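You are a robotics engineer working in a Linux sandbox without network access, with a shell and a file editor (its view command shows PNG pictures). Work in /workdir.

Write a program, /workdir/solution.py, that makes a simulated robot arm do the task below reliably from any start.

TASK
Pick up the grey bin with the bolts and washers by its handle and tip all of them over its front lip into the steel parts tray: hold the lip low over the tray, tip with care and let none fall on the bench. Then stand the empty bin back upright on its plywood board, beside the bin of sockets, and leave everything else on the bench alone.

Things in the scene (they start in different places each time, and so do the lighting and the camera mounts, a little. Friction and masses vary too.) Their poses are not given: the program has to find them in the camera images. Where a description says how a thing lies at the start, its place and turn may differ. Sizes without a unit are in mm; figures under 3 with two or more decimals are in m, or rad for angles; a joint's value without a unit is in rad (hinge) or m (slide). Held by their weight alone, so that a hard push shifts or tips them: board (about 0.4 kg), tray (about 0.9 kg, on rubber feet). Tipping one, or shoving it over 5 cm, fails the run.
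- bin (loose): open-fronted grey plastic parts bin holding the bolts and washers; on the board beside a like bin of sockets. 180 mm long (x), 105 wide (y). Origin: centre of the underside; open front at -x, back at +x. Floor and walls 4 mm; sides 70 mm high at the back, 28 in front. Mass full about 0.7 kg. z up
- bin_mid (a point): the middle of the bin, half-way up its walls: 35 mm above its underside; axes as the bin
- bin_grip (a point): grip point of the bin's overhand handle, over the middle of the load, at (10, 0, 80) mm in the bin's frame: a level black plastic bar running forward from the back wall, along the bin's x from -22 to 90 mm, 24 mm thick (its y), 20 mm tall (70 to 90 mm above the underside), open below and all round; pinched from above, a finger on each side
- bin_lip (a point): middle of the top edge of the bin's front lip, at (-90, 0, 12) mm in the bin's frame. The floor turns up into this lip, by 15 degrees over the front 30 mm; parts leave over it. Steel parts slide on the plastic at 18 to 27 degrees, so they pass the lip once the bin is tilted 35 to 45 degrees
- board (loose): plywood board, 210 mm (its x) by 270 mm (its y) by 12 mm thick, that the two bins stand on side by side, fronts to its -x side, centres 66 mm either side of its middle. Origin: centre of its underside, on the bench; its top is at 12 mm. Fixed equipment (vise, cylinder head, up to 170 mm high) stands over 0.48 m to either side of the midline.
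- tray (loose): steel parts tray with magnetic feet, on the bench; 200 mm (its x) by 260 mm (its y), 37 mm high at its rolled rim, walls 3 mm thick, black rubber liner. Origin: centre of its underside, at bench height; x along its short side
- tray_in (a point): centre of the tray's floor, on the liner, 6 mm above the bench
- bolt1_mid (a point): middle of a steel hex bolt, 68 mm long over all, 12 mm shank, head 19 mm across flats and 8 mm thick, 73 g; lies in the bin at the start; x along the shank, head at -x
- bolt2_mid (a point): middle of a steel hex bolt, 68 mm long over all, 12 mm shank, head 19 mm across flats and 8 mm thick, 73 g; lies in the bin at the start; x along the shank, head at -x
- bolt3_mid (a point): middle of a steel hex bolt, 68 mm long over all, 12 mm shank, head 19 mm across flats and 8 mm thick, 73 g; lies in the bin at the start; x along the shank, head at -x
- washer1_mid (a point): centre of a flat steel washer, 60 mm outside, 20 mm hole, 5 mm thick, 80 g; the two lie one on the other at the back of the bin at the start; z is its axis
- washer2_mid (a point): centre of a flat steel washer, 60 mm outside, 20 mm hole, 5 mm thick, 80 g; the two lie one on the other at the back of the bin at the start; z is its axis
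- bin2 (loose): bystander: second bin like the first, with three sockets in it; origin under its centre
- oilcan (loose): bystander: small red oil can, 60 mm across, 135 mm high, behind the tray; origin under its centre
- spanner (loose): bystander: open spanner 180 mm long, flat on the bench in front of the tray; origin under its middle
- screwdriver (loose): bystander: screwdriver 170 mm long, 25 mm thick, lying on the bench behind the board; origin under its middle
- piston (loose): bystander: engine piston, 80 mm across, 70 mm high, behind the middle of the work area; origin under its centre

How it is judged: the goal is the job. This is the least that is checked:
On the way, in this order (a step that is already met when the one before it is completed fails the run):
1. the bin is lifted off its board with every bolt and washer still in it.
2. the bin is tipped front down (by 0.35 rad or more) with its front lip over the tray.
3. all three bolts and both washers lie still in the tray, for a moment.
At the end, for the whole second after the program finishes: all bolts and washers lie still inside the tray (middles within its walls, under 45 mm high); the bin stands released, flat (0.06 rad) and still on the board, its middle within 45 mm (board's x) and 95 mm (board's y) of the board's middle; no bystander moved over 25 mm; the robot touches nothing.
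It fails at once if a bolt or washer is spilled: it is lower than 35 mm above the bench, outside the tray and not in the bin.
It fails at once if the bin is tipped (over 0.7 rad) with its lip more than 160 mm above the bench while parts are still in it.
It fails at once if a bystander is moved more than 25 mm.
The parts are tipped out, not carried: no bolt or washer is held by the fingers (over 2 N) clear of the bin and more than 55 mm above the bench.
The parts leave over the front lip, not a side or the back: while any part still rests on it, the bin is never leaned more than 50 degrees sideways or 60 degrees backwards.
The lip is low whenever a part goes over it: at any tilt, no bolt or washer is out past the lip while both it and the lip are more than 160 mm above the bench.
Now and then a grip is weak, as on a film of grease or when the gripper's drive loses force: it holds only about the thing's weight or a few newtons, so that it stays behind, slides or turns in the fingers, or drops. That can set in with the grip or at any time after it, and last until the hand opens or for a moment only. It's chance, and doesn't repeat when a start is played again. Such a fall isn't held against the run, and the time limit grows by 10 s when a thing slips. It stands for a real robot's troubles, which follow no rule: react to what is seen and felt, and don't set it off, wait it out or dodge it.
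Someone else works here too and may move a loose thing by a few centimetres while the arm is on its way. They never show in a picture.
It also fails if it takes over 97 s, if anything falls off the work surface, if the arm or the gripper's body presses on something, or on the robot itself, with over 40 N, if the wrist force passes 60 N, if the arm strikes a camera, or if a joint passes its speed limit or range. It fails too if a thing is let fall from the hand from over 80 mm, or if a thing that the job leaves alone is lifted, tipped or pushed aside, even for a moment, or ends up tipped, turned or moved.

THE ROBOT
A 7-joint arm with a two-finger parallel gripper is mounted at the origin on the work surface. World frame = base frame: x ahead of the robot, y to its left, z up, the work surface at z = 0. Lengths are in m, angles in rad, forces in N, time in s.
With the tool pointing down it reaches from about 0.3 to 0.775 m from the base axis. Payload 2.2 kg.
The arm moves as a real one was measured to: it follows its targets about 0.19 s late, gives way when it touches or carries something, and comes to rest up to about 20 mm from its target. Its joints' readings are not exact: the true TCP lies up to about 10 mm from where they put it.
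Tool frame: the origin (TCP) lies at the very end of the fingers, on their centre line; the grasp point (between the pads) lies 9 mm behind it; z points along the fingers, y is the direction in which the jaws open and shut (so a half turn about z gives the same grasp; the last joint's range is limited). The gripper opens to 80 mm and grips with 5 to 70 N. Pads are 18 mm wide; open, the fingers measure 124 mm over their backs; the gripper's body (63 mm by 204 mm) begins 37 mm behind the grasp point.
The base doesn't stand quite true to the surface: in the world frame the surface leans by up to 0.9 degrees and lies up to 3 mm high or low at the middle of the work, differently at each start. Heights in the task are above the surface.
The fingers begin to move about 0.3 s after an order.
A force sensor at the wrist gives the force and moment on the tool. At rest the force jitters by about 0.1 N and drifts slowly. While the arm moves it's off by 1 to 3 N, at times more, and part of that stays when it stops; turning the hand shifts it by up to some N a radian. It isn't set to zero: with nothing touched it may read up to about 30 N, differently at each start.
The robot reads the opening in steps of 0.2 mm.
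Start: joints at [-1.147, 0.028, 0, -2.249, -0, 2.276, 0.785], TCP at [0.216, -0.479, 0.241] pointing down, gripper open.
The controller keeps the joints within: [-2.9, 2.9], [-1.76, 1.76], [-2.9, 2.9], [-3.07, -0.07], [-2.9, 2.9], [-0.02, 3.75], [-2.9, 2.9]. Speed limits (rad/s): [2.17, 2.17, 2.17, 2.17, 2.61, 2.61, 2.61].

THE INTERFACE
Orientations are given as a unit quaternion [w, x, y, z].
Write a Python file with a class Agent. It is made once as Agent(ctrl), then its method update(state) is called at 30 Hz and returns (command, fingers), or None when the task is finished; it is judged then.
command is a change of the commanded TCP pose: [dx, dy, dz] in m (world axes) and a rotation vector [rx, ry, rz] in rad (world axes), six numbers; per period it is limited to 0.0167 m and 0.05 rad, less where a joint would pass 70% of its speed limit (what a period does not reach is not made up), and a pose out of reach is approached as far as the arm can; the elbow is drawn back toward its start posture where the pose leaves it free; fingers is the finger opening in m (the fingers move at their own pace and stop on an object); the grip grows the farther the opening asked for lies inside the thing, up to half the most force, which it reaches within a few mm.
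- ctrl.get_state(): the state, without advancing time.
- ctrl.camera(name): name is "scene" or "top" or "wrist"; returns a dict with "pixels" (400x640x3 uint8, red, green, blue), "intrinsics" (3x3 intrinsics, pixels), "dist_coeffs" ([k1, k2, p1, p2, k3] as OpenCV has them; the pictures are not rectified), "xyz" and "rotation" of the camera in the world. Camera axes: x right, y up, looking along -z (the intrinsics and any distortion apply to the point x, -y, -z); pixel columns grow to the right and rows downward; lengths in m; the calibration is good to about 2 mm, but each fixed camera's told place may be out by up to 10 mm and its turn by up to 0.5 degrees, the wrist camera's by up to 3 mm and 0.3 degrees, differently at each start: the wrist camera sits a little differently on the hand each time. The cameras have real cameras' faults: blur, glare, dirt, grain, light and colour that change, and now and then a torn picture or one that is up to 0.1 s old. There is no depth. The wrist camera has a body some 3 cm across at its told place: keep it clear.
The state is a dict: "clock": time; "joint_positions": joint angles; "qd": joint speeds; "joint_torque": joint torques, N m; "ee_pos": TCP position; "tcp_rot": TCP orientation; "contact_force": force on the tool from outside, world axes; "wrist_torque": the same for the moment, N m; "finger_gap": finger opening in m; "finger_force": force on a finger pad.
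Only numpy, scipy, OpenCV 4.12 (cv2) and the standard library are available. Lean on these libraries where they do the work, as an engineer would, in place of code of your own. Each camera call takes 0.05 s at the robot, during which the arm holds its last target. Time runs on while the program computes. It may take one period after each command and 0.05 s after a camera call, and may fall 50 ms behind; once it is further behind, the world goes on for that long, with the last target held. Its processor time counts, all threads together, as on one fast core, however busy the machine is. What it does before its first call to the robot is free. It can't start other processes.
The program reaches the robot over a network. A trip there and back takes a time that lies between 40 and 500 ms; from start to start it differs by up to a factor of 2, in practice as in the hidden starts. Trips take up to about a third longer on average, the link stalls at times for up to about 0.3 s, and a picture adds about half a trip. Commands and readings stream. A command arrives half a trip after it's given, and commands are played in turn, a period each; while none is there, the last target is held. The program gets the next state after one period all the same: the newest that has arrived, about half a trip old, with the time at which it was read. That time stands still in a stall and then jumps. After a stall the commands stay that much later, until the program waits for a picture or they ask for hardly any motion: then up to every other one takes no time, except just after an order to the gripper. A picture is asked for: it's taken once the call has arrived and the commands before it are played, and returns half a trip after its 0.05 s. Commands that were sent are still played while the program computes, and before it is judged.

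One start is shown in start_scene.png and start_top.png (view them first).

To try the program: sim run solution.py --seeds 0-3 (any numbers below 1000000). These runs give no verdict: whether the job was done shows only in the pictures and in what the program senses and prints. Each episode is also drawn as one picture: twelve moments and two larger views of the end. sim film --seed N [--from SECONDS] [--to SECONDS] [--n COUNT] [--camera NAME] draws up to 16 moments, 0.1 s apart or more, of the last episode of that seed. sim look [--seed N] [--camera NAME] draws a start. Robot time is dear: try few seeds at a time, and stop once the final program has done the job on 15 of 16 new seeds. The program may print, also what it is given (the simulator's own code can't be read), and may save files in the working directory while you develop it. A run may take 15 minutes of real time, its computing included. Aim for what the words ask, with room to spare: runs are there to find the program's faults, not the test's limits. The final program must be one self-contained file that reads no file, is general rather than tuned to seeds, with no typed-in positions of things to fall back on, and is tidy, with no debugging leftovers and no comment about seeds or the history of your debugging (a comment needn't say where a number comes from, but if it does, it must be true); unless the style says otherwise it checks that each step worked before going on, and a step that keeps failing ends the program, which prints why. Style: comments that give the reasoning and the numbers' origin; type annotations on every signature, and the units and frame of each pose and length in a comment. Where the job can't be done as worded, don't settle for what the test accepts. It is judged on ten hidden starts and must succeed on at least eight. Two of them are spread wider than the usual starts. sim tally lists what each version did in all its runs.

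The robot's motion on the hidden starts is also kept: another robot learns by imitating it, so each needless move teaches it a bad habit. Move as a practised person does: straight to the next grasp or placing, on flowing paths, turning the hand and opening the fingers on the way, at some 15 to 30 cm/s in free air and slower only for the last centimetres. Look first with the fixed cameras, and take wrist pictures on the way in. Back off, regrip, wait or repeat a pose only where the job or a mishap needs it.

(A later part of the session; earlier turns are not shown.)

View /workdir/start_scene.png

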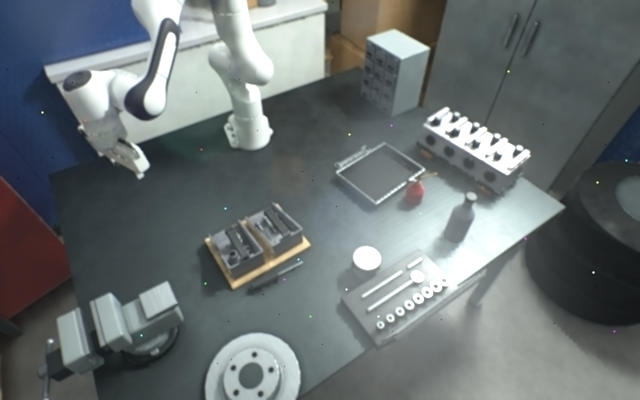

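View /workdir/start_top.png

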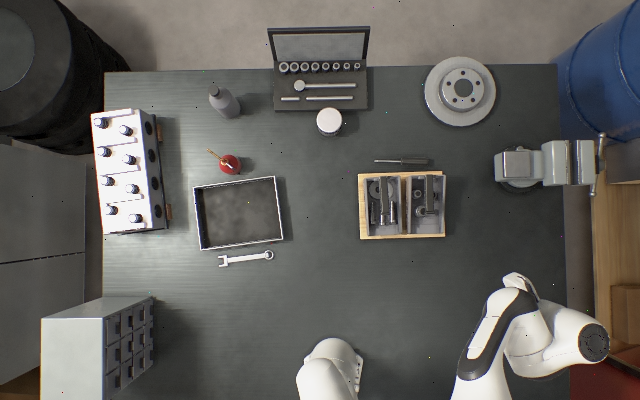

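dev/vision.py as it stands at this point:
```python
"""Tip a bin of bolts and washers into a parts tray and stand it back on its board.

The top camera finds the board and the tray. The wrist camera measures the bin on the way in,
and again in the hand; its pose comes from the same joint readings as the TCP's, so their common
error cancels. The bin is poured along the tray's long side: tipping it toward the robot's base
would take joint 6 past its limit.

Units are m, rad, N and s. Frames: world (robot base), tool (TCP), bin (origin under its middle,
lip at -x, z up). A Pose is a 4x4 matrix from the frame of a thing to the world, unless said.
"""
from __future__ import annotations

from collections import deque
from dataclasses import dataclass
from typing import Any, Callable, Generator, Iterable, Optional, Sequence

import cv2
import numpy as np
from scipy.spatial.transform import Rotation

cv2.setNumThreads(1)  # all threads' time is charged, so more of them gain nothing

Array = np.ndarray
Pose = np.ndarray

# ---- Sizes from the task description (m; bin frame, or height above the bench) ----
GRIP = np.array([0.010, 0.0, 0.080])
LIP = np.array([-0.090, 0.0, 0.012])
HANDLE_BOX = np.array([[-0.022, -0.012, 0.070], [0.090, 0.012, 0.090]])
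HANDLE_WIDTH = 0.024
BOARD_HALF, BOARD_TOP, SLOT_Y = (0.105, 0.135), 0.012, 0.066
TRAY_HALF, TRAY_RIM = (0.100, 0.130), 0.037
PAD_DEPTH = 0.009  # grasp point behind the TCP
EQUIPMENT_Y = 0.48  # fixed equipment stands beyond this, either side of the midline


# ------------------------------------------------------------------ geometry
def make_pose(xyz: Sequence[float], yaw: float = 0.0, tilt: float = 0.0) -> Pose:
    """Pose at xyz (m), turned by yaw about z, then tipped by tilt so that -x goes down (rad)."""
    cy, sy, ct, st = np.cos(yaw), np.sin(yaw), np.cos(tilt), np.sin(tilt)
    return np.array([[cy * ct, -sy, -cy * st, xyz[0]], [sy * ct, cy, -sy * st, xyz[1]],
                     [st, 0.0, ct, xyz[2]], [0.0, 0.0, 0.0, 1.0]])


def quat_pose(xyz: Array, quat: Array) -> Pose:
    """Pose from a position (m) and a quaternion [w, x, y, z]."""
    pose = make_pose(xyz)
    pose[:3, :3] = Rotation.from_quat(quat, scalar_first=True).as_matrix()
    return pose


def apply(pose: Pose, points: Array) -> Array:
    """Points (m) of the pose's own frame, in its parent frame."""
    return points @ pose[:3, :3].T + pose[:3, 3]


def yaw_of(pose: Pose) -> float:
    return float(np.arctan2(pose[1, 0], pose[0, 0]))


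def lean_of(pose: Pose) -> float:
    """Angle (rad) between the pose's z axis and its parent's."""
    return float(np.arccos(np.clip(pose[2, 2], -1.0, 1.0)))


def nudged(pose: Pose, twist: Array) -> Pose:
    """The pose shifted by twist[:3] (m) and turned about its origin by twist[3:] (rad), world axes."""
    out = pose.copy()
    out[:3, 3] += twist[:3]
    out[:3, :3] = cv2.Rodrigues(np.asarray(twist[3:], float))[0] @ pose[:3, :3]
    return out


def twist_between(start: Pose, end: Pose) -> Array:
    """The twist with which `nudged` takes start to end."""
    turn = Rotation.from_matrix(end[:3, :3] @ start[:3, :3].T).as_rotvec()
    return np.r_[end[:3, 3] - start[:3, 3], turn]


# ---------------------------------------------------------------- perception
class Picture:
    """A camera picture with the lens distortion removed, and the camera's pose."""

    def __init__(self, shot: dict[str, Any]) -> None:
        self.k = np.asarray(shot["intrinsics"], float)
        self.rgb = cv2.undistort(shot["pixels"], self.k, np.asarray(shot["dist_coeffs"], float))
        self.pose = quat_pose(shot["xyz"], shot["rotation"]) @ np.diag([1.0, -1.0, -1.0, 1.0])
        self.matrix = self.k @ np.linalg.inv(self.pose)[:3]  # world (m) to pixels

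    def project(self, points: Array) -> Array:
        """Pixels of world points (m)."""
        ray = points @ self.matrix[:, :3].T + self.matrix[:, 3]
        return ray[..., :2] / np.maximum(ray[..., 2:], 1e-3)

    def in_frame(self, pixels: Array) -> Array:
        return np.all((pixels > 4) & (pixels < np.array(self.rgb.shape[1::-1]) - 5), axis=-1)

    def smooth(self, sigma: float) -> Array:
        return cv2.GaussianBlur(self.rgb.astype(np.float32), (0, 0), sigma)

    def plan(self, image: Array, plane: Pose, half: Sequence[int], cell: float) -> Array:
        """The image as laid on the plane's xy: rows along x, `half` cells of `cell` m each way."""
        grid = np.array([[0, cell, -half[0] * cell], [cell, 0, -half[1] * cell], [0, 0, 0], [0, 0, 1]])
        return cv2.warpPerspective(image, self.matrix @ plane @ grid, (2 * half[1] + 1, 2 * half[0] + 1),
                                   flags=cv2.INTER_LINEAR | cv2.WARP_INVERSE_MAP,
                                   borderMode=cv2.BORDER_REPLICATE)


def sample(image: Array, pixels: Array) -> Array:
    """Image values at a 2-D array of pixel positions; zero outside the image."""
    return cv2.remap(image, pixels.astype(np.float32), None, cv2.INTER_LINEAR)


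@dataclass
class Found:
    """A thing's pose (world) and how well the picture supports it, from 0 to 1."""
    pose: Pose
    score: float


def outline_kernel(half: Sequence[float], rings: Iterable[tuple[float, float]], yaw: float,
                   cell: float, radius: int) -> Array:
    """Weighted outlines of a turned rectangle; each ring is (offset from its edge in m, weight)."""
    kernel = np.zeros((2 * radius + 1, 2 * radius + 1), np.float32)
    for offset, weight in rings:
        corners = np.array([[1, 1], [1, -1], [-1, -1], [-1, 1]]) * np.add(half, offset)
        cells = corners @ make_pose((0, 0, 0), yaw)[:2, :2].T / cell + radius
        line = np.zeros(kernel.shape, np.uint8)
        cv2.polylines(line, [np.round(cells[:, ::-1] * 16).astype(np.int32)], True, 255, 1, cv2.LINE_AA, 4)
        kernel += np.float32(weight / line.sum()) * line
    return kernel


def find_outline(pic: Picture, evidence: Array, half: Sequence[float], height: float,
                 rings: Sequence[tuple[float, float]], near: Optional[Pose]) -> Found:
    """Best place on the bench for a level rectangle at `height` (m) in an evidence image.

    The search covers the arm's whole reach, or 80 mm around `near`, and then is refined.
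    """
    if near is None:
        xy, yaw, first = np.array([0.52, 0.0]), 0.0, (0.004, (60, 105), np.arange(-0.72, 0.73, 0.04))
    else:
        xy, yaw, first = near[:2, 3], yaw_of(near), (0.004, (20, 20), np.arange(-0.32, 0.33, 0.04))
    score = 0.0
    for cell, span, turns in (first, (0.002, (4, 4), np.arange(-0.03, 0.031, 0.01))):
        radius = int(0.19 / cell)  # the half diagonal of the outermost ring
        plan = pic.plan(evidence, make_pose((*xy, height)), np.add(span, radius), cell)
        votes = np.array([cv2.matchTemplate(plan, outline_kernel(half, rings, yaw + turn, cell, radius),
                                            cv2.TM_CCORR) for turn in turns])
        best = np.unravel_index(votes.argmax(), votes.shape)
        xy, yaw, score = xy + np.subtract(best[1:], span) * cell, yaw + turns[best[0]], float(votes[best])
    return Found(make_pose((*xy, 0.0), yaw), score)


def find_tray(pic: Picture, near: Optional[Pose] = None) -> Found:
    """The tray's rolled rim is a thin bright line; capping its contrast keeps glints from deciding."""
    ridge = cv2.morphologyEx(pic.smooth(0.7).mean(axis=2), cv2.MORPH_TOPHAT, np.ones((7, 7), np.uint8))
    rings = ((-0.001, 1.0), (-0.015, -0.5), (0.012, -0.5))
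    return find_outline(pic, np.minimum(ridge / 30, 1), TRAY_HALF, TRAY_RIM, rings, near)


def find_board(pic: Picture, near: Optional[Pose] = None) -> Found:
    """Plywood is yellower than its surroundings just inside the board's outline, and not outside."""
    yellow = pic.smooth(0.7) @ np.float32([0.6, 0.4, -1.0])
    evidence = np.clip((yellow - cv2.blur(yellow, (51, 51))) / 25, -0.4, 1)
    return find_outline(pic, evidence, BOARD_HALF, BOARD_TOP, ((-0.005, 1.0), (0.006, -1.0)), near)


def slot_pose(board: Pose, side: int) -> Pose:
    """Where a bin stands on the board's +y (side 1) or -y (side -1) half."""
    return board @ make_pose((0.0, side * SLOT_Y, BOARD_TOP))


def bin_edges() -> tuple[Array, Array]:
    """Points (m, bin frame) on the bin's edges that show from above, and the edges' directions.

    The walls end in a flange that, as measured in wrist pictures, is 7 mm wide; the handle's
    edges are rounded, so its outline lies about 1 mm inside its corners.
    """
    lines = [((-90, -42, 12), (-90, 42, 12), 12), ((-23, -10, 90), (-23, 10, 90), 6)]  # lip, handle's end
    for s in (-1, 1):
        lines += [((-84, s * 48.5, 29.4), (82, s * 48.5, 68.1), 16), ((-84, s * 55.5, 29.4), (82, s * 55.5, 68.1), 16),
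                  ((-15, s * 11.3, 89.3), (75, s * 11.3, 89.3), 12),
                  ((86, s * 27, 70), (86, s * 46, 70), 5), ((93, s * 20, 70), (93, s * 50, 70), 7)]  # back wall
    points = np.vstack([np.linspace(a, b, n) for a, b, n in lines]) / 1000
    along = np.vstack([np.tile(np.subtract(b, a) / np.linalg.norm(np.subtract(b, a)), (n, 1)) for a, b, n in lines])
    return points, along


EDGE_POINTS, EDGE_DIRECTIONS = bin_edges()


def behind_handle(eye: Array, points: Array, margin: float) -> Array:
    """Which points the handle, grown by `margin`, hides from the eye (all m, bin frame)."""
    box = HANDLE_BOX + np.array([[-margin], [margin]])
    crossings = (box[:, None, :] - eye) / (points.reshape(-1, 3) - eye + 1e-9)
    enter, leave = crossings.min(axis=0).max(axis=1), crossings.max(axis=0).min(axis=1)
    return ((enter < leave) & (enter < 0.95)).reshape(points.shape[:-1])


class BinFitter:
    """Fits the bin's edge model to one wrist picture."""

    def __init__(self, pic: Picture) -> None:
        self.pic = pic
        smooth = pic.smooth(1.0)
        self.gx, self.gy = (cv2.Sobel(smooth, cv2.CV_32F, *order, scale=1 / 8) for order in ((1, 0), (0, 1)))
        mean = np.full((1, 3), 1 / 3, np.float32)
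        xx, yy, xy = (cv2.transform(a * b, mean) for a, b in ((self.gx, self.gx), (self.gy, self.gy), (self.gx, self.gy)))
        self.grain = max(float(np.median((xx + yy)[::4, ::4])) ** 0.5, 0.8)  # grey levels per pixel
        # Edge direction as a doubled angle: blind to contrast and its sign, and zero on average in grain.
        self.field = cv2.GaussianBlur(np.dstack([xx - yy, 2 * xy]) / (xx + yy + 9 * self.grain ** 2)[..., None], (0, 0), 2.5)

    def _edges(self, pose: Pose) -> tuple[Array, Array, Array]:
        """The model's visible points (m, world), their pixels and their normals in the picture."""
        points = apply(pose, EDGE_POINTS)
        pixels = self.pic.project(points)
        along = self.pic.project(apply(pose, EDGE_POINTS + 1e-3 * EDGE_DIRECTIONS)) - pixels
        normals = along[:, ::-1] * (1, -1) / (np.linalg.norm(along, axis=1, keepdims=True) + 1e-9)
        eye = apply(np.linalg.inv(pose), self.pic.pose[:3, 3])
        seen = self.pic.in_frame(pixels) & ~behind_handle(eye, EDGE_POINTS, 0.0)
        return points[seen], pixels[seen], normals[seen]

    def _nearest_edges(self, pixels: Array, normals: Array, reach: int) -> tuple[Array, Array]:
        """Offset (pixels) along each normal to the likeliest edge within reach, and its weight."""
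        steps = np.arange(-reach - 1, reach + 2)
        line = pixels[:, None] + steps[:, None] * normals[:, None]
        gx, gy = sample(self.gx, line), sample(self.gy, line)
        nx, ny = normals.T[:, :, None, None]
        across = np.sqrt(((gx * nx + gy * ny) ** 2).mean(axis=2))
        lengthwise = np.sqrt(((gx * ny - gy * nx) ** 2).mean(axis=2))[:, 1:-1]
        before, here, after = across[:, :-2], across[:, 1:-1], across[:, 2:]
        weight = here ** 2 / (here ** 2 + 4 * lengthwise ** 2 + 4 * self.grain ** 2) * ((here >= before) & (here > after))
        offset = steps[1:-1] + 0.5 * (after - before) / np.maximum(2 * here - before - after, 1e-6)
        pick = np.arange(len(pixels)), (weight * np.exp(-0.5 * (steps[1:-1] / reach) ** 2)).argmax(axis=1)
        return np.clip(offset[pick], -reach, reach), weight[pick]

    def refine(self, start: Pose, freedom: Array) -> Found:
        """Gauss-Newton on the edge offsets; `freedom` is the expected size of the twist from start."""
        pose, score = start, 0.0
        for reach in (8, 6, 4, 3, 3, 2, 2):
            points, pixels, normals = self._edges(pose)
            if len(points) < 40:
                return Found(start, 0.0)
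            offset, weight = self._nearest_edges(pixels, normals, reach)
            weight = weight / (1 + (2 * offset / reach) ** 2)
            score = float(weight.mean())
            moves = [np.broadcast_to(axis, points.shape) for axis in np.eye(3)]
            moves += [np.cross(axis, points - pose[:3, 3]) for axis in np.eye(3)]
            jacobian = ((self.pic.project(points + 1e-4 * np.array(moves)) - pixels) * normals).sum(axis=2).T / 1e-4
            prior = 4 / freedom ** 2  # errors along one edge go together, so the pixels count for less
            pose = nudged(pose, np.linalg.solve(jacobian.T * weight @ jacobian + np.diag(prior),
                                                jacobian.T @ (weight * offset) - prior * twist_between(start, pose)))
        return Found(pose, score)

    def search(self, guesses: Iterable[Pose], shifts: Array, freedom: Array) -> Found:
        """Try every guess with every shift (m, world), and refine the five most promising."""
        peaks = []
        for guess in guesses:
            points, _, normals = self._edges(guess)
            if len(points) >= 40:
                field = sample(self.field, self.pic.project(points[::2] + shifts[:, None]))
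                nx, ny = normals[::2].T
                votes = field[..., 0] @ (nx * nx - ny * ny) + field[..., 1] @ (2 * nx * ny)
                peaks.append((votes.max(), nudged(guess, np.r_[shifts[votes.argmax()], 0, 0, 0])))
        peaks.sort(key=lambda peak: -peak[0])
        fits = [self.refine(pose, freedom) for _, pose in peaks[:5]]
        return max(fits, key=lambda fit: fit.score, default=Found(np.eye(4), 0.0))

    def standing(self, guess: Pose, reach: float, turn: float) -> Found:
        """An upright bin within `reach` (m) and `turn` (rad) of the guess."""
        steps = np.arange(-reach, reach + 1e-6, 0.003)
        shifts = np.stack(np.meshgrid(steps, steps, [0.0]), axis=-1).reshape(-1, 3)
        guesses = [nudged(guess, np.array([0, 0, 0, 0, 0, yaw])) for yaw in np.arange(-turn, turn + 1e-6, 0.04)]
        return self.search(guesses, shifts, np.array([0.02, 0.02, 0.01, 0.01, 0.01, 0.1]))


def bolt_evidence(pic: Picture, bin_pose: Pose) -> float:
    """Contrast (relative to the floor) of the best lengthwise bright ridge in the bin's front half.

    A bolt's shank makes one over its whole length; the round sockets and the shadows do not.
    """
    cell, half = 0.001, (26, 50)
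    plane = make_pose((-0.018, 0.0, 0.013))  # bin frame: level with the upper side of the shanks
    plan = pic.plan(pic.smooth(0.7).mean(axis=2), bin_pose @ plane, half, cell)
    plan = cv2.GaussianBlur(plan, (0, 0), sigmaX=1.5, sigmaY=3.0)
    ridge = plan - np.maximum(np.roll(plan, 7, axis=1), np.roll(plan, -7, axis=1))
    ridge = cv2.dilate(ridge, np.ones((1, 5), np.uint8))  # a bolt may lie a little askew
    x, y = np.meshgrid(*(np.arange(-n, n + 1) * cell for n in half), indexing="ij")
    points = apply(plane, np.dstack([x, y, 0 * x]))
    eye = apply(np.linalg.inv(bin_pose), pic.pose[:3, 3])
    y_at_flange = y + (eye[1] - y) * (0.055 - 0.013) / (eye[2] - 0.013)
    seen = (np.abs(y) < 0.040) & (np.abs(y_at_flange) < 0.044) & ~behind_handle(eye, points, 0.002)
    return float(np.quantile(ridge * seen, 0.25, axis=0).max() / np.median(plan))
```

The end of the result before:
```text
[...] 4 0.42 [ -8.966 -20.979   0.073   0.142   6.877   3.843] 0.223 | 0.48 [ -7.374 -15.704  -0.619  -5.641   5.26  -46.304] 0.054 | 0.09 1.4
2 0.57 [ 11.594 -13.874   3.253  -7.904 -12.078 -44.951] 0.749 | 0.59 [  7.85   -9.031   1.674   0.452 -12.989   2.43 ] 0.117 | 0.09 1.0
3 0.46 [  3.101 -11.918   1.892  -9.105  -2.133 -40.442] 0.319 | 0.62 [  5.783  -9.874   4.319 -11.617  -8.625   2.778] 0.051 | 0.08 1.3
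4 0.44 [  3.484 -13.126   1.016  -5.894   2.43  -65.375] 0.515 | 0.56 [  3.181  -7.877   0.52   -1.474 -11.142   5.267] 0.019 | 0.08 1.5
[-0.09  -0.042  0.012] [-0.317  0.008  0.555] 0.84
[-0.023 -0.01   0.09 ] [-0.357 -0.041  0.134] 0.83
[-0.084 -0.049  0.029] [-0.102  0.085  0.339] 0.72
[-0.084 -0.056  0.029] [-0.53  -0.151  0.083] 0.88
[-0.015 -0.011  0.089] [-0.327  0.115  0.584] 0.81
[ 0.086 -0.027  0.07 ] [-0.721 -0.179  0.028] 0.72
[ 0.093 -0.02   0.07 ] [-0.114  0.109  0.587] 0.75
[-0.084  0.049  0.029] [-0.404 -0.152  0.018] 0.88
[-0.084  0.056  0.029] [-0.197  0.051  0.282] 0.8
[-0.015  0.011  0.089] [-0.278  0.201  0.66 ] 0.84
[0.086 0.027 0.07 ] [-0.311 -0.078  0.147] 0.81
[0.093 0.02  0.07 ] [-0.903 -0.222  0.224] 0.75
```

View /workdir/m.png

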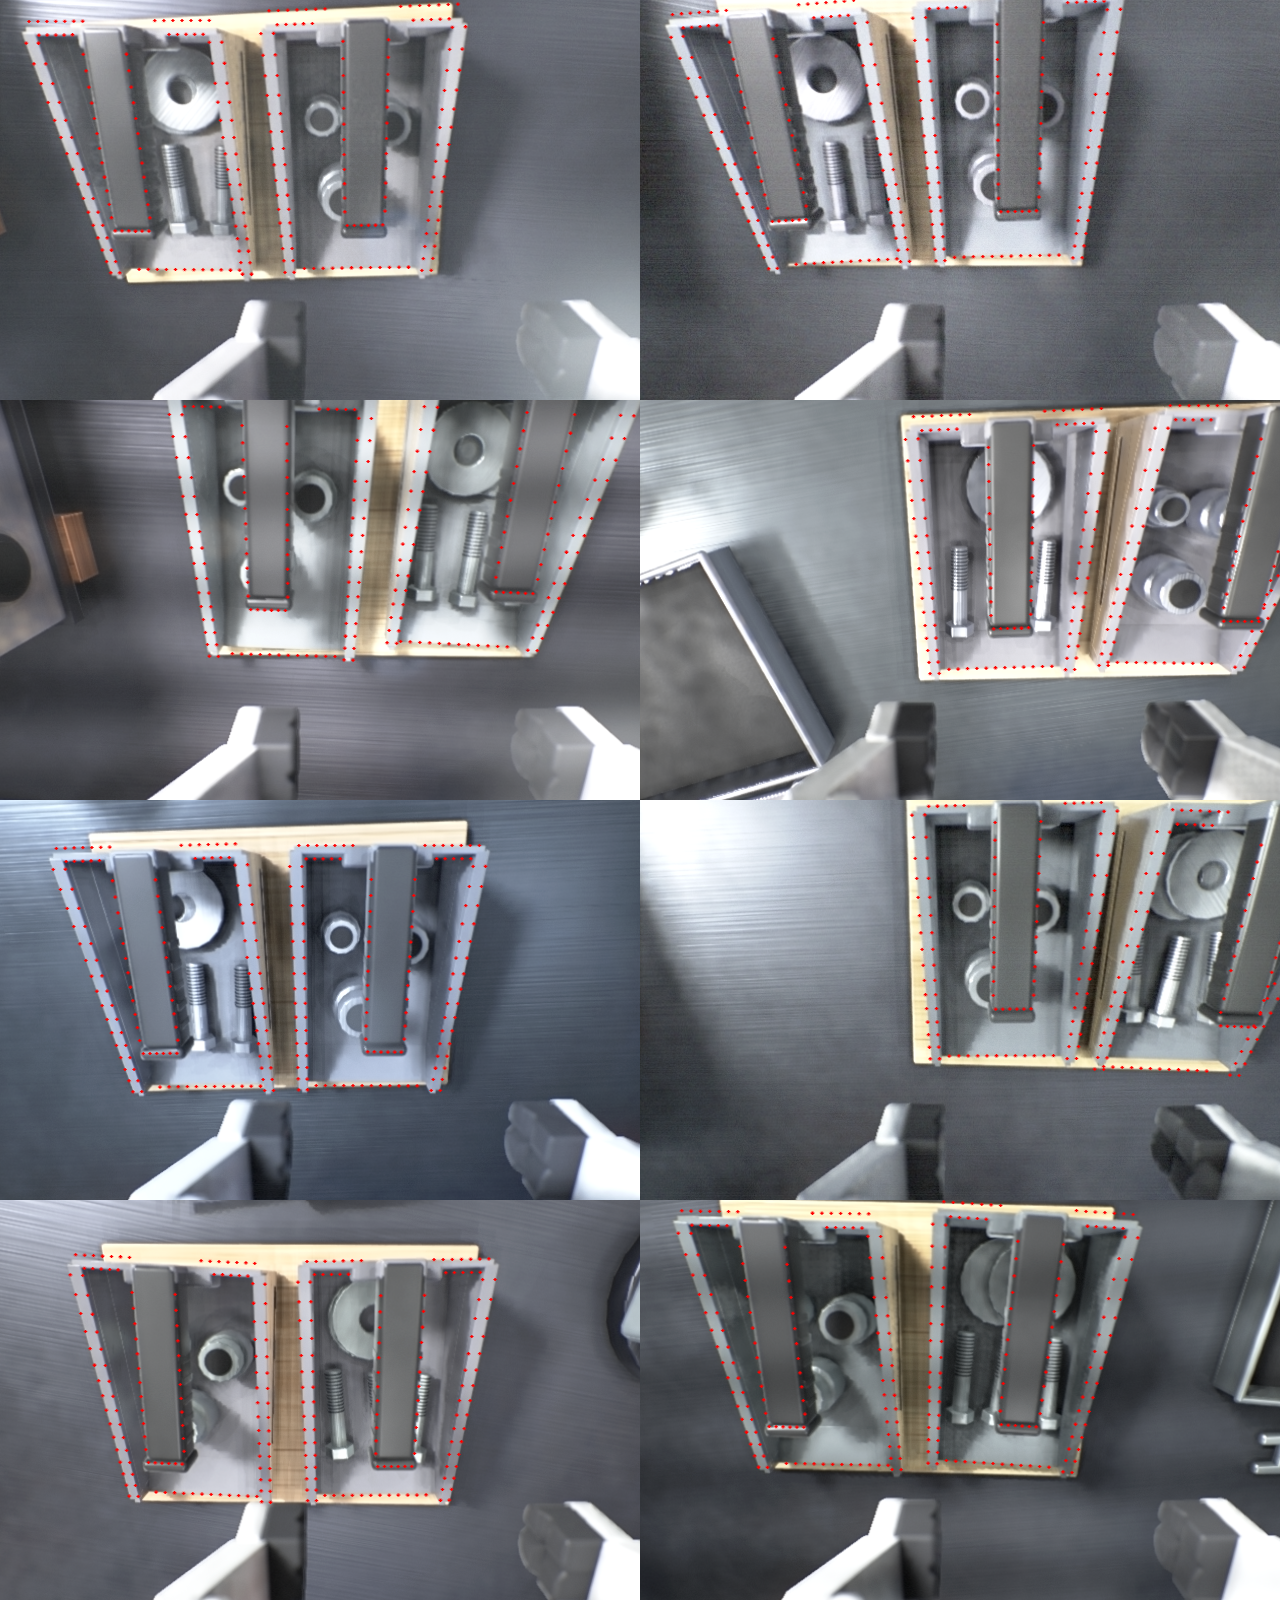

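```bash
cd /workdir; cat > dev/t2.py <<'E'
import sys;sys.path.insert(0,'dev')
from vision import *
import pickle,glob
from scipy.optimize import least_squares
np.set_printoptions(precision=1,suppress=True,linewidth=170)
F=sorted(glob.glob('data/w*.pkl'))
def go(run,j,oy,pts):
    d=pickle.load(open(F[run],'rb'));sh=d['pics'][j][1];p=Picture(sh)
    for name,u,z in pts:
        u=(np.array([u[0],u[1]-oy])+.5)/2.5-.5
        n=cv2.undistortPoints(u.reshape(1,1,2),p.k,np.array(sh['dist_coeffs'])).ravel();r=p.pose[:3,:3]@np.r_[n,1]
        P=p.pose[:3,3]+r*((z+12)/1e3-p.pose[2,3])/r[2]
        print(name,P*1e3)
go(3,2,875,[('backin',(697,962),70),('backin',(1137,950),70),('backout',(678,940),70),('backout',(1160,926),70),('fronttop',(749,1574),28),('fronttop',(1061,1568),28),('lip',(751,1549),12),('lip',(1047,1541),12),('hback',(927,933),90),('capj',(925,1437),90),('capend',(925,1468),90),('bend',(1290,1436),4)])
go(4,4,0,[('backin',(708,97),70),('backin',(1408,105),70),('backout',(677,65),70),('backout',(1440,72),70),('lip',(830,853),12),('hback',(1095,70),90),('capj',(1015,828),90),('capend',(1015,870),90)])
E
python3 dev/t2.py
```

```text
backin [ 617.1 -144.4   82. ]
backin [ 603.2 -240.2   82. ]
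backout [ 622.3 -141.2   82. ]
backout [ 607.2 -245.5   82. ]
fronttop [ 442.4 -120.4   40. ]
fronttop [ 427.9 -217.5   40. ]
lip [ 442.6 -120.2   24. ]
lip [ 429.  -216.9   24. ]
hback [ 612.5 -192.6  102. ]
capj [ 505.3 -177.6  102. ]
capend [ 497.5 -176.5  102. ]
bend [ 449.1 -300.9   16. ]
backin [ 649.3 -203.2   82. ]
backin [ 644.4 -300.8   82. ]
backout [ 653.7 -199.2   82. ]
backout [ 648.5 -304.6   82. ]
lip [ 473.8 -215.5   24. ]
hback [ 649.2 -251.4  102. ]
capj [ 541.3 -244.8  102. ]
capend [ 533.3 -245.   102. ]
```

```bash
cd /workdir; python3 - <<'E'
s=open('dev/vision.py').read()
s=s.replace("((-23, -10, 90), (-23, 10, 90), 6)]","((-26, -10, 92), (-26, 10, 92), 6)]").replace("((93, s * 20, 70), (93, s * 50, 70), 7)","((90.3, s * 20, 70), (90.3, s * 50, 70), 7)")
s=s.replace("4 * lengthwise ** 2 + 4 * self.grain ** 2","4 * lengthwise ** 2 + 9 * self.grain ** 2")
s=s.replace("score = float(weight.mean())","score = float(weight.sum() / (len(weight) + 20))  # the 20 disfavours fits that see little")
open('dev/vision.py','w').write(s)
E
OMP_NUM_THREADS=1 OPENBLAS_NUM_THREADS=1 python3 dev/t1.py | tail -36
```

```text
2 0.60 [  4.553  -8.001   0.967  -0.366 -11.391 -19.497] 0.172 | 0.56 [  7.443  -3.64   -2.01   -0.352  -0.76  -45.65 ] 0.629 | 0.10 0.8
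3 0.52 [  3.636  -7.866   1.373  -8.395 -14.624 -19.372] 0.120 | 0.44 [  6.733  -4.276   0.526  -6.982 -13.407 -50.782] 0.685 | 0.08 1.0
4 0.46 [ -1.081  -8.092   0.591  -7.409  -8.321 -19.496] 0.107 | 0.45 [  6.282  -4.099   0.513  -7.    -11.248 -50.51 ] 0.597 | 0.08 1.2
2 0.47 [ 13.731 -12.289   3.052  -6.697  -3.451  22.651] 0.261 | 0.59 [  8.977 -10.825  -1.386   2.919  -4.746  58.778] 0.404 | 0.09 1.3
3 0.39 [ 10.108 -12.751   1.465 -12.082  11.484  29.672] 0.133 | 0.45 [ 10.382 -11.494   2.472 -11.145  -1.481  59.196] 0.453 | 0.08 1.6
4 0.42 [  9.055 -12.941   0.964 -13.632   0.775  27.71 ] 0.149 | 0.51 [ 11.097 -10.828   3.768  -1.905   2.36   61.456] 0.461 | 0.08 1.6
2 0.48 [  6.282  11.249   3.592   5.076   0.349 -27.149] 0.090 | 0.43 [ 14.298   6.911   3.377 -10.417  -9.966 -36.057] 0.426 | 0.08 1.3
3 0.44 [  6.047  11.481   4.822  11.011   0.351 -19.274] 0.000 | 0.35 [  7.514  -2.111  -6.018   5.375  -4.386 -37.157] 0.249 | 0.08 1.3
4 0.44 [  6.319  11.606   4.928  12.808  -4.534 -20.728] 0.001 | 0.29 [  8.762  -2.432  -5.056   4.318   3.838 -40.156] 0.277 | 0.07 1.4
2 0.47 [11.168 -6.503  2.334 -1.939 11.508 12.743] 0.660 | 0.43 [  6.971  -9.669  -3.652  -8.527  -3.963 -23.582] 0.023 | 0.08 1.6
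3 0.48 [ 7.469 -5.357  1.723 -5.86  -5.903 17.792] 1.232 | 0.29 [28.311 19.666  4.451 -0.132 -0.414 13.765] 0.146 | 0.07 1.6
4 0.47 [  7.201  -5.312   1.655 -11.3    -4.324  15.88 ] 1.116 | 0.30 [  6.574  -3.096   5.331  -0.364  -0.501 -33.32 ] 0.027 | 0.07 1.7
2 0.51 [  0.115  -9.987   0.728  -3.097   7.616 -31.25 ] 0.116 | 0.54 [  2.662  -9.537  -0.549  -7.868  -8.062 -11.275] 0.730 | 0.09 1.1
3 0.52 [  0.798  -9.451  -0.248  -6.31   -4.072 -31.596] 0.026 | 0.43 [ 1.087 -8.283 -0.768 -2.935  5.094 -3.329] 0.725 | 0.09 1.4
4 0.50 [  0.698  -9.227  -0.484  -7.336  -3.989 -32.446] 0.023 | 0.40 [ 4.546 -8.65   2.331  0.494  5.364 -3.339] 0.779 | 0.08 1.5
2 0.54 [ 18.367  -5.135  -2.308  -6.45  -13.918  25.659] 0.093 | 0.39 [ 17.98   -5.422  -3.905  -7.433   2.594 -19.007] 1.033 | 0.08 1.3
3 0.34 [ 14.475  -4.374  -1.786 -12.449   9.464  26.144] 0.060 | 0.34 [ 21.939  -1.901   3.155   0.103  -0.661 -27.657] 0.717 | 0.07 1.5
4 0.39 [ 19.031  -4.348  -0.598 -13.284  -8.228  21.059] 0.000 | 0.34 [31.882 24.549  3.9    0.072 -0.495 13.565] 0.468 | 0.06 1.6
2 0.63 [ -1.417 -19.81    3.42  -14.306  -2.097   8.181] 0.424 | 0.60 [ -3.418 -17.319   0.038  -8.433  -1.346 -53.144] 0.080 | 0.08 1.0
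3 0.55 [ -1.825 -19.03    3.207 -22.677  -2.742   9.116] 0.157 | 0.45 [ -4.158 -15.516  -0.035  -5.266  -0.146 -52.224] 0.049 | 0.08 1.3
4 0.49 [ -1.955 -18.811   2.808 -23.536  -2.3    10.976] 0.217 | 0.38 [ -5.929 -16.078   0.319  -7.005  14.751 -37.055] 0.048 | 0.08 1.4
2 0.48 [ 11.254 -13.848   2.785  -7.339 -11.397 -44.296] 0.745 | 0.47 [ 8.246 -8.495  0.904  5.878 -3.845 12.442] 0.102 | 0.09 1.0
3 0.33 [  5.169 -11.918   0.729  -2.157  11.066 -39.757] 0.282 | 0.40 [ 5.02  -8.764  2.615 -2.804 -2.984  4.076] 0.050 | 0.08 1.3
4 0.32 [  3.666 -13.313   0.857  -6.323   2.29  -63.677] 0.518 | 0.38 [ 3.166 -7.774  0.144 -3.124 -8.176  4.354] 0.016 | 0.08 1.5
[-0.09  -0.042  0.012] [-0.36  -0.038  0.464] 0.81
[-0.026 -0.01   0.092] [-0.183 -0.013  0.367] 0.85
[-0.084 -0.049  0.029] [-0.081  0.086  0.373] 0.68
[-0.084 -0.056  0.029] [-0.45  -0.094  0.083] 0.87
[-0.015 -0.011  0.089] [-0.362  0.151  0.754] 0.78
[ 0.086 -0.027  0.07 ] [-0.095  0.024  0.202] 0.88
[ 0.09 -0.02  0.07] [-0.468 -0.131  0.016] 0.76
[-0.084  0.049  0.029] [-0.382 -0.13   0.   ] 0.89
[-0.084  0.056  0.029] [-0.163  0.022  0.221] 0.82
[-0.015  0.011  0.089] [-0.155  0.293  0.795] 0.82
[0.086 0.027 0.07 ] [-0.325 -0.173  0.024] 0.91
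[0.09 0.02 0.07] [-0.178  0.03   0.234] 0.84
```

```bash
cd /workdir; cat > dev/t3.py <<'E'
import sys;sys.path.insert(0,'dev')
from vision import *
import pickle,glob
I=[]
for f in sorted(glob.glob('data/w*.pkl')):
    d=pickle.load(open(f,'rb'));b=find_board(Picture(d['pics'][0][1]))
    p=Picture(d['pics'][2][1]);F=BinFitter(p)
    for k in (1,-1):
        x=F.standing(slot_pose(b.pose,k),.045,.2)
        im=p.plan(p.rgb,x.pose@make_pose((0,0,.013)),(190,110),.0005)[::-1,::-1,::-1].copy()
        cv2.putText(im,'%.2f'%bolt_evidence(p,x.pose),(60,370),0,.8,(0,0,255),2);I.append(im)
cv2.imwrite('m.png',np.vstack([np.hstack(I[:8]),np.hstack(I[8:])]))
E
python3 dev/t3.py
```

View /workdir/m.png

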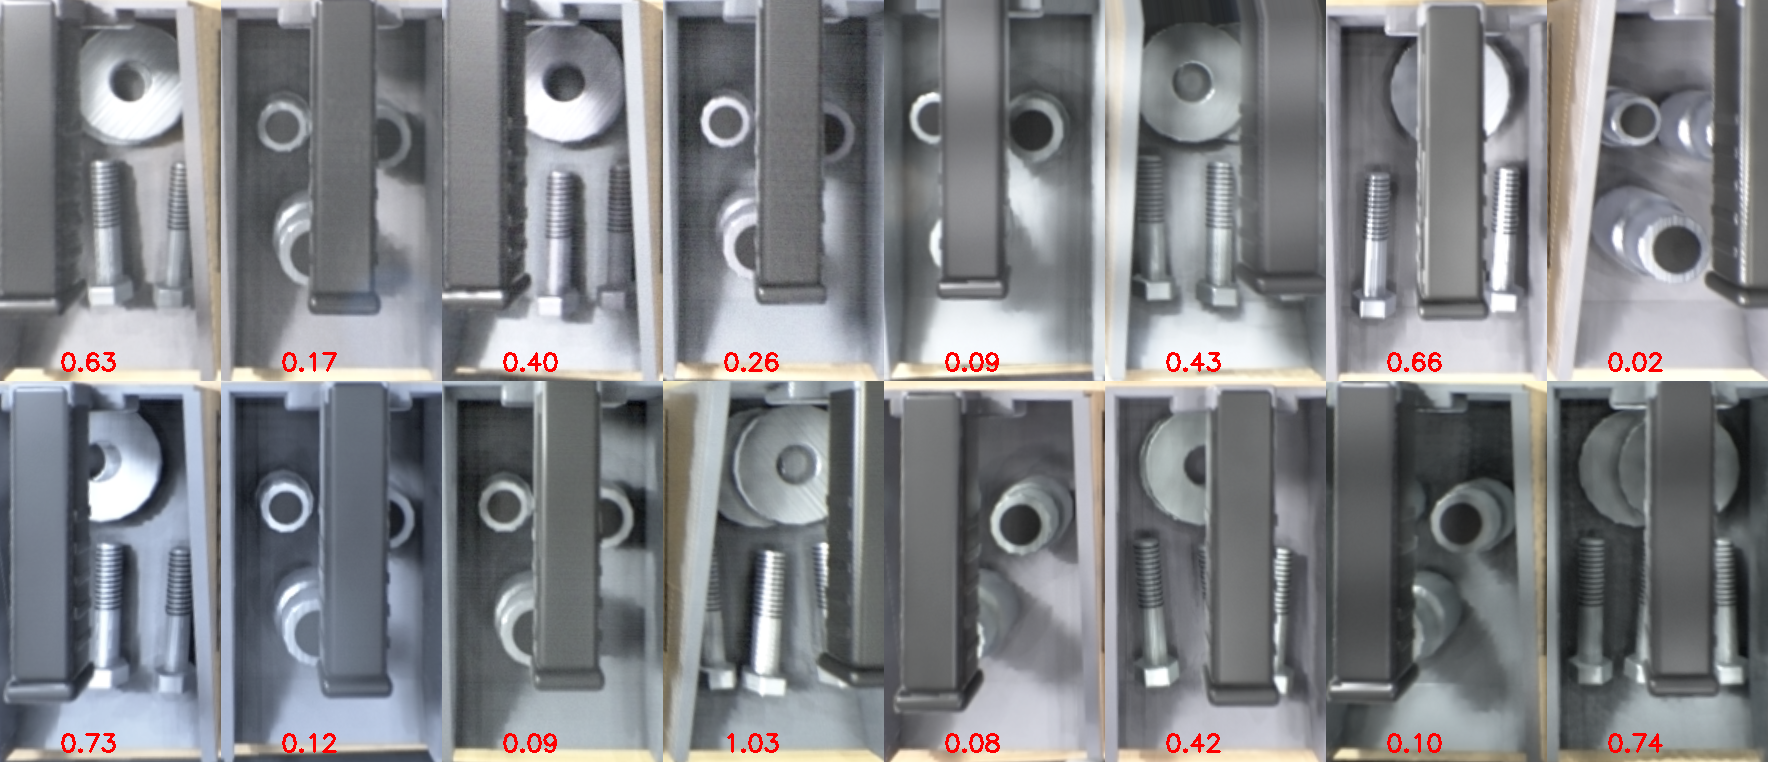

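```bash
cd /workdir; python3 - <<'E'
s=open('dev/vision.py').read()
s=s[:s.index('def bolt_evidence')]+'''def floor_plan(pic: Picture, bin_pose: Pose) -> tuple[Array, Array]:
    """The bin's inside in grey, 1 mm a cell from x = -75 to 75 mm, and which cells the camera sees."""
    cell, half, level = 0.001, (75, 50), 0.013  # level with the upper side of the bolts' shanks
    plan = pic.plan(pic.rgb.mean(axis=2, dtype=np.float32), bin_pose @ make_pose((0, 0, level)), half, cell)
    x, y = np.meshgrid(*(np.arange(-n, n + 1) * cell for n in half), indexing="ij")
    points = np.dstack([x, y, 0 * x + level])
    eye = apply(np.linalg.inv(bin_pose), pic.pose[:3, 3])
    y_at_flange = y + (eye[1] - y) * (0.055 - level) / (eye[2] - level)
    seen = (np.abs(y) < 0.040) & (np.abs(y_at_flange) < 0.044) & ~behind_handle(eye, points, 0.005)
    return plan, seen & pic.in_frame(pic.project(apply(bin_pose, points)))


def bolt_evidence(pic: Picture, bin_pose: Pose) -> float:
    """How much the front half of a bin's floor looks like bolts lying lengthwise (a contrast ratio).

    A shank makes a long bright ridge and a thread a long row of cross stripes. Sockets and shadows
    make neither. Only the wrist camera resolves the threads.
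    """
    plan, seen = floor_plan(pic, bin_pose)
    smooth = cv2.GaussianBlur(plan, (0, 0), sigmaX=1.5, sigmaY=3.0)
    ridge = smooth - np.maximum(np.roll(smooth, 7, axis=1), np.roll(smooth, -7, axis=1))
    ridge = cv2.dilate(ridge, np.ones((1, 5), np.uint8))  # a bolt may lie a little askew
    stripes = np.abs(cv2.blur(plan - cv2.blur(plan, (1, 3)), (5, 1)))
    shank = np.quantile((ridge * seen)[28:82], 0.2, axis=0).max()  # x from -47 to 7 mm
    thread = np.median((stripes * seen)[58:82], axis=0).max() - np.median(stripes)  # x from -17 to 7 mm
    return float(max(shank + 4 * thread, 0.0) / np.median(plan))
'''
s=s.replace('''        return max(fits, key=lambda fit: fit.score, default=Found(np.eye(4), 0.0))''','''        best = max(fits, key=lambda fit: fit.score, default=Found(np.eye(4), 0.0))
        # Few edges run across the bin, and they lie close together: try the neighbouring matches too.
        fits = [self.refine(best.pose @ make_pose((dx, 0, 0)), freedom, 3) for dx in (-0.008, -0.004, 0.004, 0.008)]
        return max([best, *fits], key=lambda fit: fit.score)''')
s=s.replace("def refine(self, start: Pose, freedom: Array) -> Found:","def refine(self, start: Pose, freedom: Array, capture: int = 8) -> Found:")
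s=s.replace("for reach in (8, 6, 4, 3, 3, 2, 2):","for reach in (r for r in (8, 6, 4, 3, 3, 2, 2) if r <= capture):")
open('dev/vision.py','w').write(s)
E
OMP_NUM_THREADS=1 OPENBLAS_NUM_THREADS=1 python3 dev/t1.py | head -44
```

```text
data/p000.pkl 0.96 0.62 | 0.79 0.34 [ 0.016 -0.016 -0.01 ] [ 0.026 -0.026 -0.01 ] [0.121 0.005] 0.10
data/p001.pkl 0.79 0.71 | 0.63 0.45 [-0.044 -0.508  0.08 ] [0.    0.004 0.01 ] [1.044 0.023] 0.10
data/p002.pkl 0.90 0.68 | 0.82 0.41 [0.01  0.002 0.01 ] [ 0.008 -0.008  0.01 ] [0.565 0.015] 0.10
data/p003.pkl 0.89 0.65 | 0.74 0.33 [-0.058 -0.524 -0.29 ] [-0.01  -0.004  0.   ] [0.328 0.013] 0.10
data/p004.pkl 0.94 0.87 | 0.75 0.35 [ 0.01  -0.446  0.01 ] [ 0.002 -0.008  0.02 ] [0.457 0.012] 0.10
data/p005.pkl 0.97 0.58 | 0.66 0.50 [-0.002 -0.008  0.02 ] [ 0.014 -0.01   0.01 ] [0.673 0.043] 0.10
data/p006.pkl 0.97 0.81 | 0.84 0.36 [-0.006  0.008  0.   ] [-0.004  0.006  0.01 ] [0.498 0.002] 0.10
data/p007.pkl 0.82 0.68 | 0.54 0.40 [-0.034 -0.4    0.02 ] [0.006 0.    0.03 ] [0.215 0.013] 0.10
data/p008.pkl 0.95 0.79 | 0.70 0.45 [ 0.016 -0.006  0.   ] [ 0.022 -0.006 -0.01 ] [0.404 0.018] 0.09
data/p009.pkl 0.72 0.37 | 0.87 0.49 [-0.012  0.    -0.01 ] [-0.02 -0.01  0.01] [0.039 0.008] 0.10
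data/p010.pkl 0.97 0.80 | 0.83 0.44 [ 0.006 -0.008  0.   ] [ 0.012 -0.016  0.   ] [0.508 0.001] 0.10
data/p011.pkl 0.90 0.70 | 0.77 0.38 [ 0.088 -0.386 -0.3  ] [0.008 0.004 0.   ] [0.378 0.021] 0.10
data/p012.pkl 0.96 0.86 | 0.88 0.38 [ 0.01  -0.012  0.   ] [ 0.02  -0.022 -0.01 ] [0.469 0.007] 0.10
data/p013.pkl 0.83 0.86 | 0.66 0.47 [ 0.054 -0.604  0.14 ] [ 0.002 -0.01  -0.01 ] [0.168 0.029] 0.10
data/p014.pkl 0.94 0.60 | 0.86 0.35 [-0.002  0.     0.   ] [ 0.01  -0.008 -0.01 ] [0.344 0.001] 0.10
data/p015.pkl 0.89 0.81 | 0.67 0.47 [ 0.004 -0.006  0.   ] [ 0.01  -0.006  0.01 ] [0.294 0.01 ] 0.10
data/p016.pkl 0.84 0.65 | 0.71 0.29 [0.012 0.016 0.01 ] [0.022 0.01  0.01 ] [0.239 0.024] 0.10
data/p017.pkl 0.90 0.83 | 0.66 0.49 [-0.052 -0.482 -0.1  ] [ 0.022 -0.016  0.01 ] [0.666 0.017] 0.11
data/p018.pkl 0.96 0.48 | 0.89 0.40 [0.008 0.    0.01 ] [ 0.016 -0.008  0.   ] [0.045 0.006] 0.10
data/p019.pkl 0.96 0.91 | 0.85 0.34 [-0.018 -0.01   0.01 ] [-0.008 -0.014  0.01 ] [0.458 0.006] 0.11
2 0.60 [  4.553  -8.001   0.967  -0.366 -11.391 -19.497] 0.185 | 0.56 [  7.443  -3.64   -2.01   -0.352  -0.76  -45.65 ] 0.910 | 0.13 0.8
3 0.52 [  3.636  -7.866   1.373  -8.395 -14.624 -19.372] 0.027 | 0.44 [  6.733  -4.276   0.526  -6.982 -13.407 -50.782] 1.101 | 0.11 1.0
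4 0.51 [  3.098  -7.926   1.402 -13.007  -9.863 -21.   ] 0.023 | 0.45 [  6.282  -4.099   0.513  -7.    -11.248 -50.51 ] 1.148 | 0.11 1.2
2 0.50 [ 22.158 -10.777   3.79  -10.666  -9.394  23.161] 0.028 | 0.59 [  8.977 -10.825  -1.386   2.919  -4.746  58.778] 0.741 | 0.11 1.3
3 0.40 [  8.344 -13.413   1.197 -15.857  -0.003  24.961] 0.177 | 0.45 [ 10.382 -11.494   2.472 -11.145  -1.481  59.196] 0.975 | 0.10 1.6
4 0.42 [  9.055 -12.941   0.964 -13.632   0.775  27.71 ] 0.256 | 0.51 [ 11.097 -10.828   3.768  -1.905   2.36   61.456] 1.173 | 0.10 1.6
2 0.52 [ 10.445  11.401   4.83    9.736   1.866 -22.698] 0.006 | 0.43 [ 14.298   6.911   3.377 -10.417  -9.966 -36.057] 0.802 | 0.11 1.3
3 0.44 [  6.047  11.481   4.822  11.011   0.351 -19.274] 0.006 | 0.35 [  7.514  -2.111  -6.018   5.375  -4.386 -37.157] 0.905 | 0.10 1.3
4 0.48 [ 11.972  11.976   5.991  20.368 -11.306 -19.714] 0.020 | 0.37 [  6.207  -1.821  -5.128   9.963   1.644 -38.309] 1.158 | 0.10 1.4
2 0.52 [ 7.639 -6.171  0.789 -3.806  0.294 14.356] 1.240 | 0.43 [  6.971  -9.669  -3.652  -8.527  -3.963 -23.582] 0.042 | 0.11 1.6
3 0.48 [ 7.469 -5.357  1.723 -5.86  -5.903 17.792] 0.957 | 0.29 [28.311 19.666  4.451 -0.132 -0.414 13.765] 0.113 | 0.10 1.6
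4 0.47 [  7.201  -5.312   1.655 -11.3    -4.324  15.88 ] 1.214 | 0.31 [ 13.061  -2.512   9.393  -0.926  -0.579 -33.623] 0.031 | 0.10 1.7
2 0.51 [  0.115  -9.987   0.728  -3.097   7.616 -31.25 ] 0.152 | 0.55 [ -1.661  -9.65   -1.312 -10.072  -4.823  -9.28 ] 1.181 | 0.12 1.1
3 0.52 [  0.798  -9.451  -0.248  -6.31   -4.072 -31.596] 0.051 | 0.43 [ 1.087 -8.283 -0.768 -2.935  5.094 -3.329] 1.372 | 0.12 1.4
4 0.50 [  0.698  -9.227  -0.484  -7.336  -3.989 -32.446] 0.039 | 0.40 [ 4.546 -8.65   2.331  0.494  5.364 -3.339] 1.817 | 0.12 1.5
2 0.54 [ 18.367  -5.135  -2.308  -6.45  -13.918  25.659] 0.037 | 0.40 [  8.548  -3.86   -4.109  -5.31    4.248 -27.139] 1.256 | 0.11 1.3
3 0.42 [ 19.358  -4.856  -0.923 -19.946   0.934  24.291] 0.030 | 0.34 [ 21.939  -1.901   3.155   0.103  -0.661 -27.657] 1.573 | 0.10 1.5
4 0.40 [ 23.852  -4.892   0.177 -23.605 -14.775  20.45 ] 0.017 | 0.34 [31.882 24.549  3.9    0.072 -0.495 13.565] 0.722 | 0.09 1.6
2 0.63 [ -1.417 -19.81    3.42  -14.306  -2.097   8.181] 0.614 | 0.60 [ -3.418 -17.319   0.038  -8.433  -1.346 -53.144] 0.011 | 0.12 1.0
3 0.55 [ -1.825 -19.03    3.207 -22.677  -2.742   9.116] 0.544 | 0.45 [ -4.158 -15.516  -0.035  -5.266  -0.146 -52.224] 0.024 | 0.12 1.3
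4 0.49 [ -1.955 -18.811   2.808 -23.536  -2.3    10.976] 1.025 | 0.38 [ -5.929 -16.078   0.319  -7.005  14.751 -37.055] 0.031 | 0.12 1.4
2 0.48 [ 11.254 -13.848   2.785  -7.339 -11.397 -44.296] 0.906 | 0.49 [ 3.198 -9.084  1.767 -3.071 -1.959  7.61 ] 0.029 | 0.13 1.0
3 0.35 [  9.199 -12.672   1.141  -3.791  14.613 -41.079] 0.976 | 0.40 [ 5.02  -8.764  2.615 -2.804 -2.984  4.076] 0.075 | 0.12 1.3
4 0.32 [  3.666 -13.313   0.857  -6.323   2.29  -63.677] 0.835 | 0.38 [ 3.166 -7.774  0.144 -3.124 -8.176  4.354] 0.106 | 0.12 1.5
```

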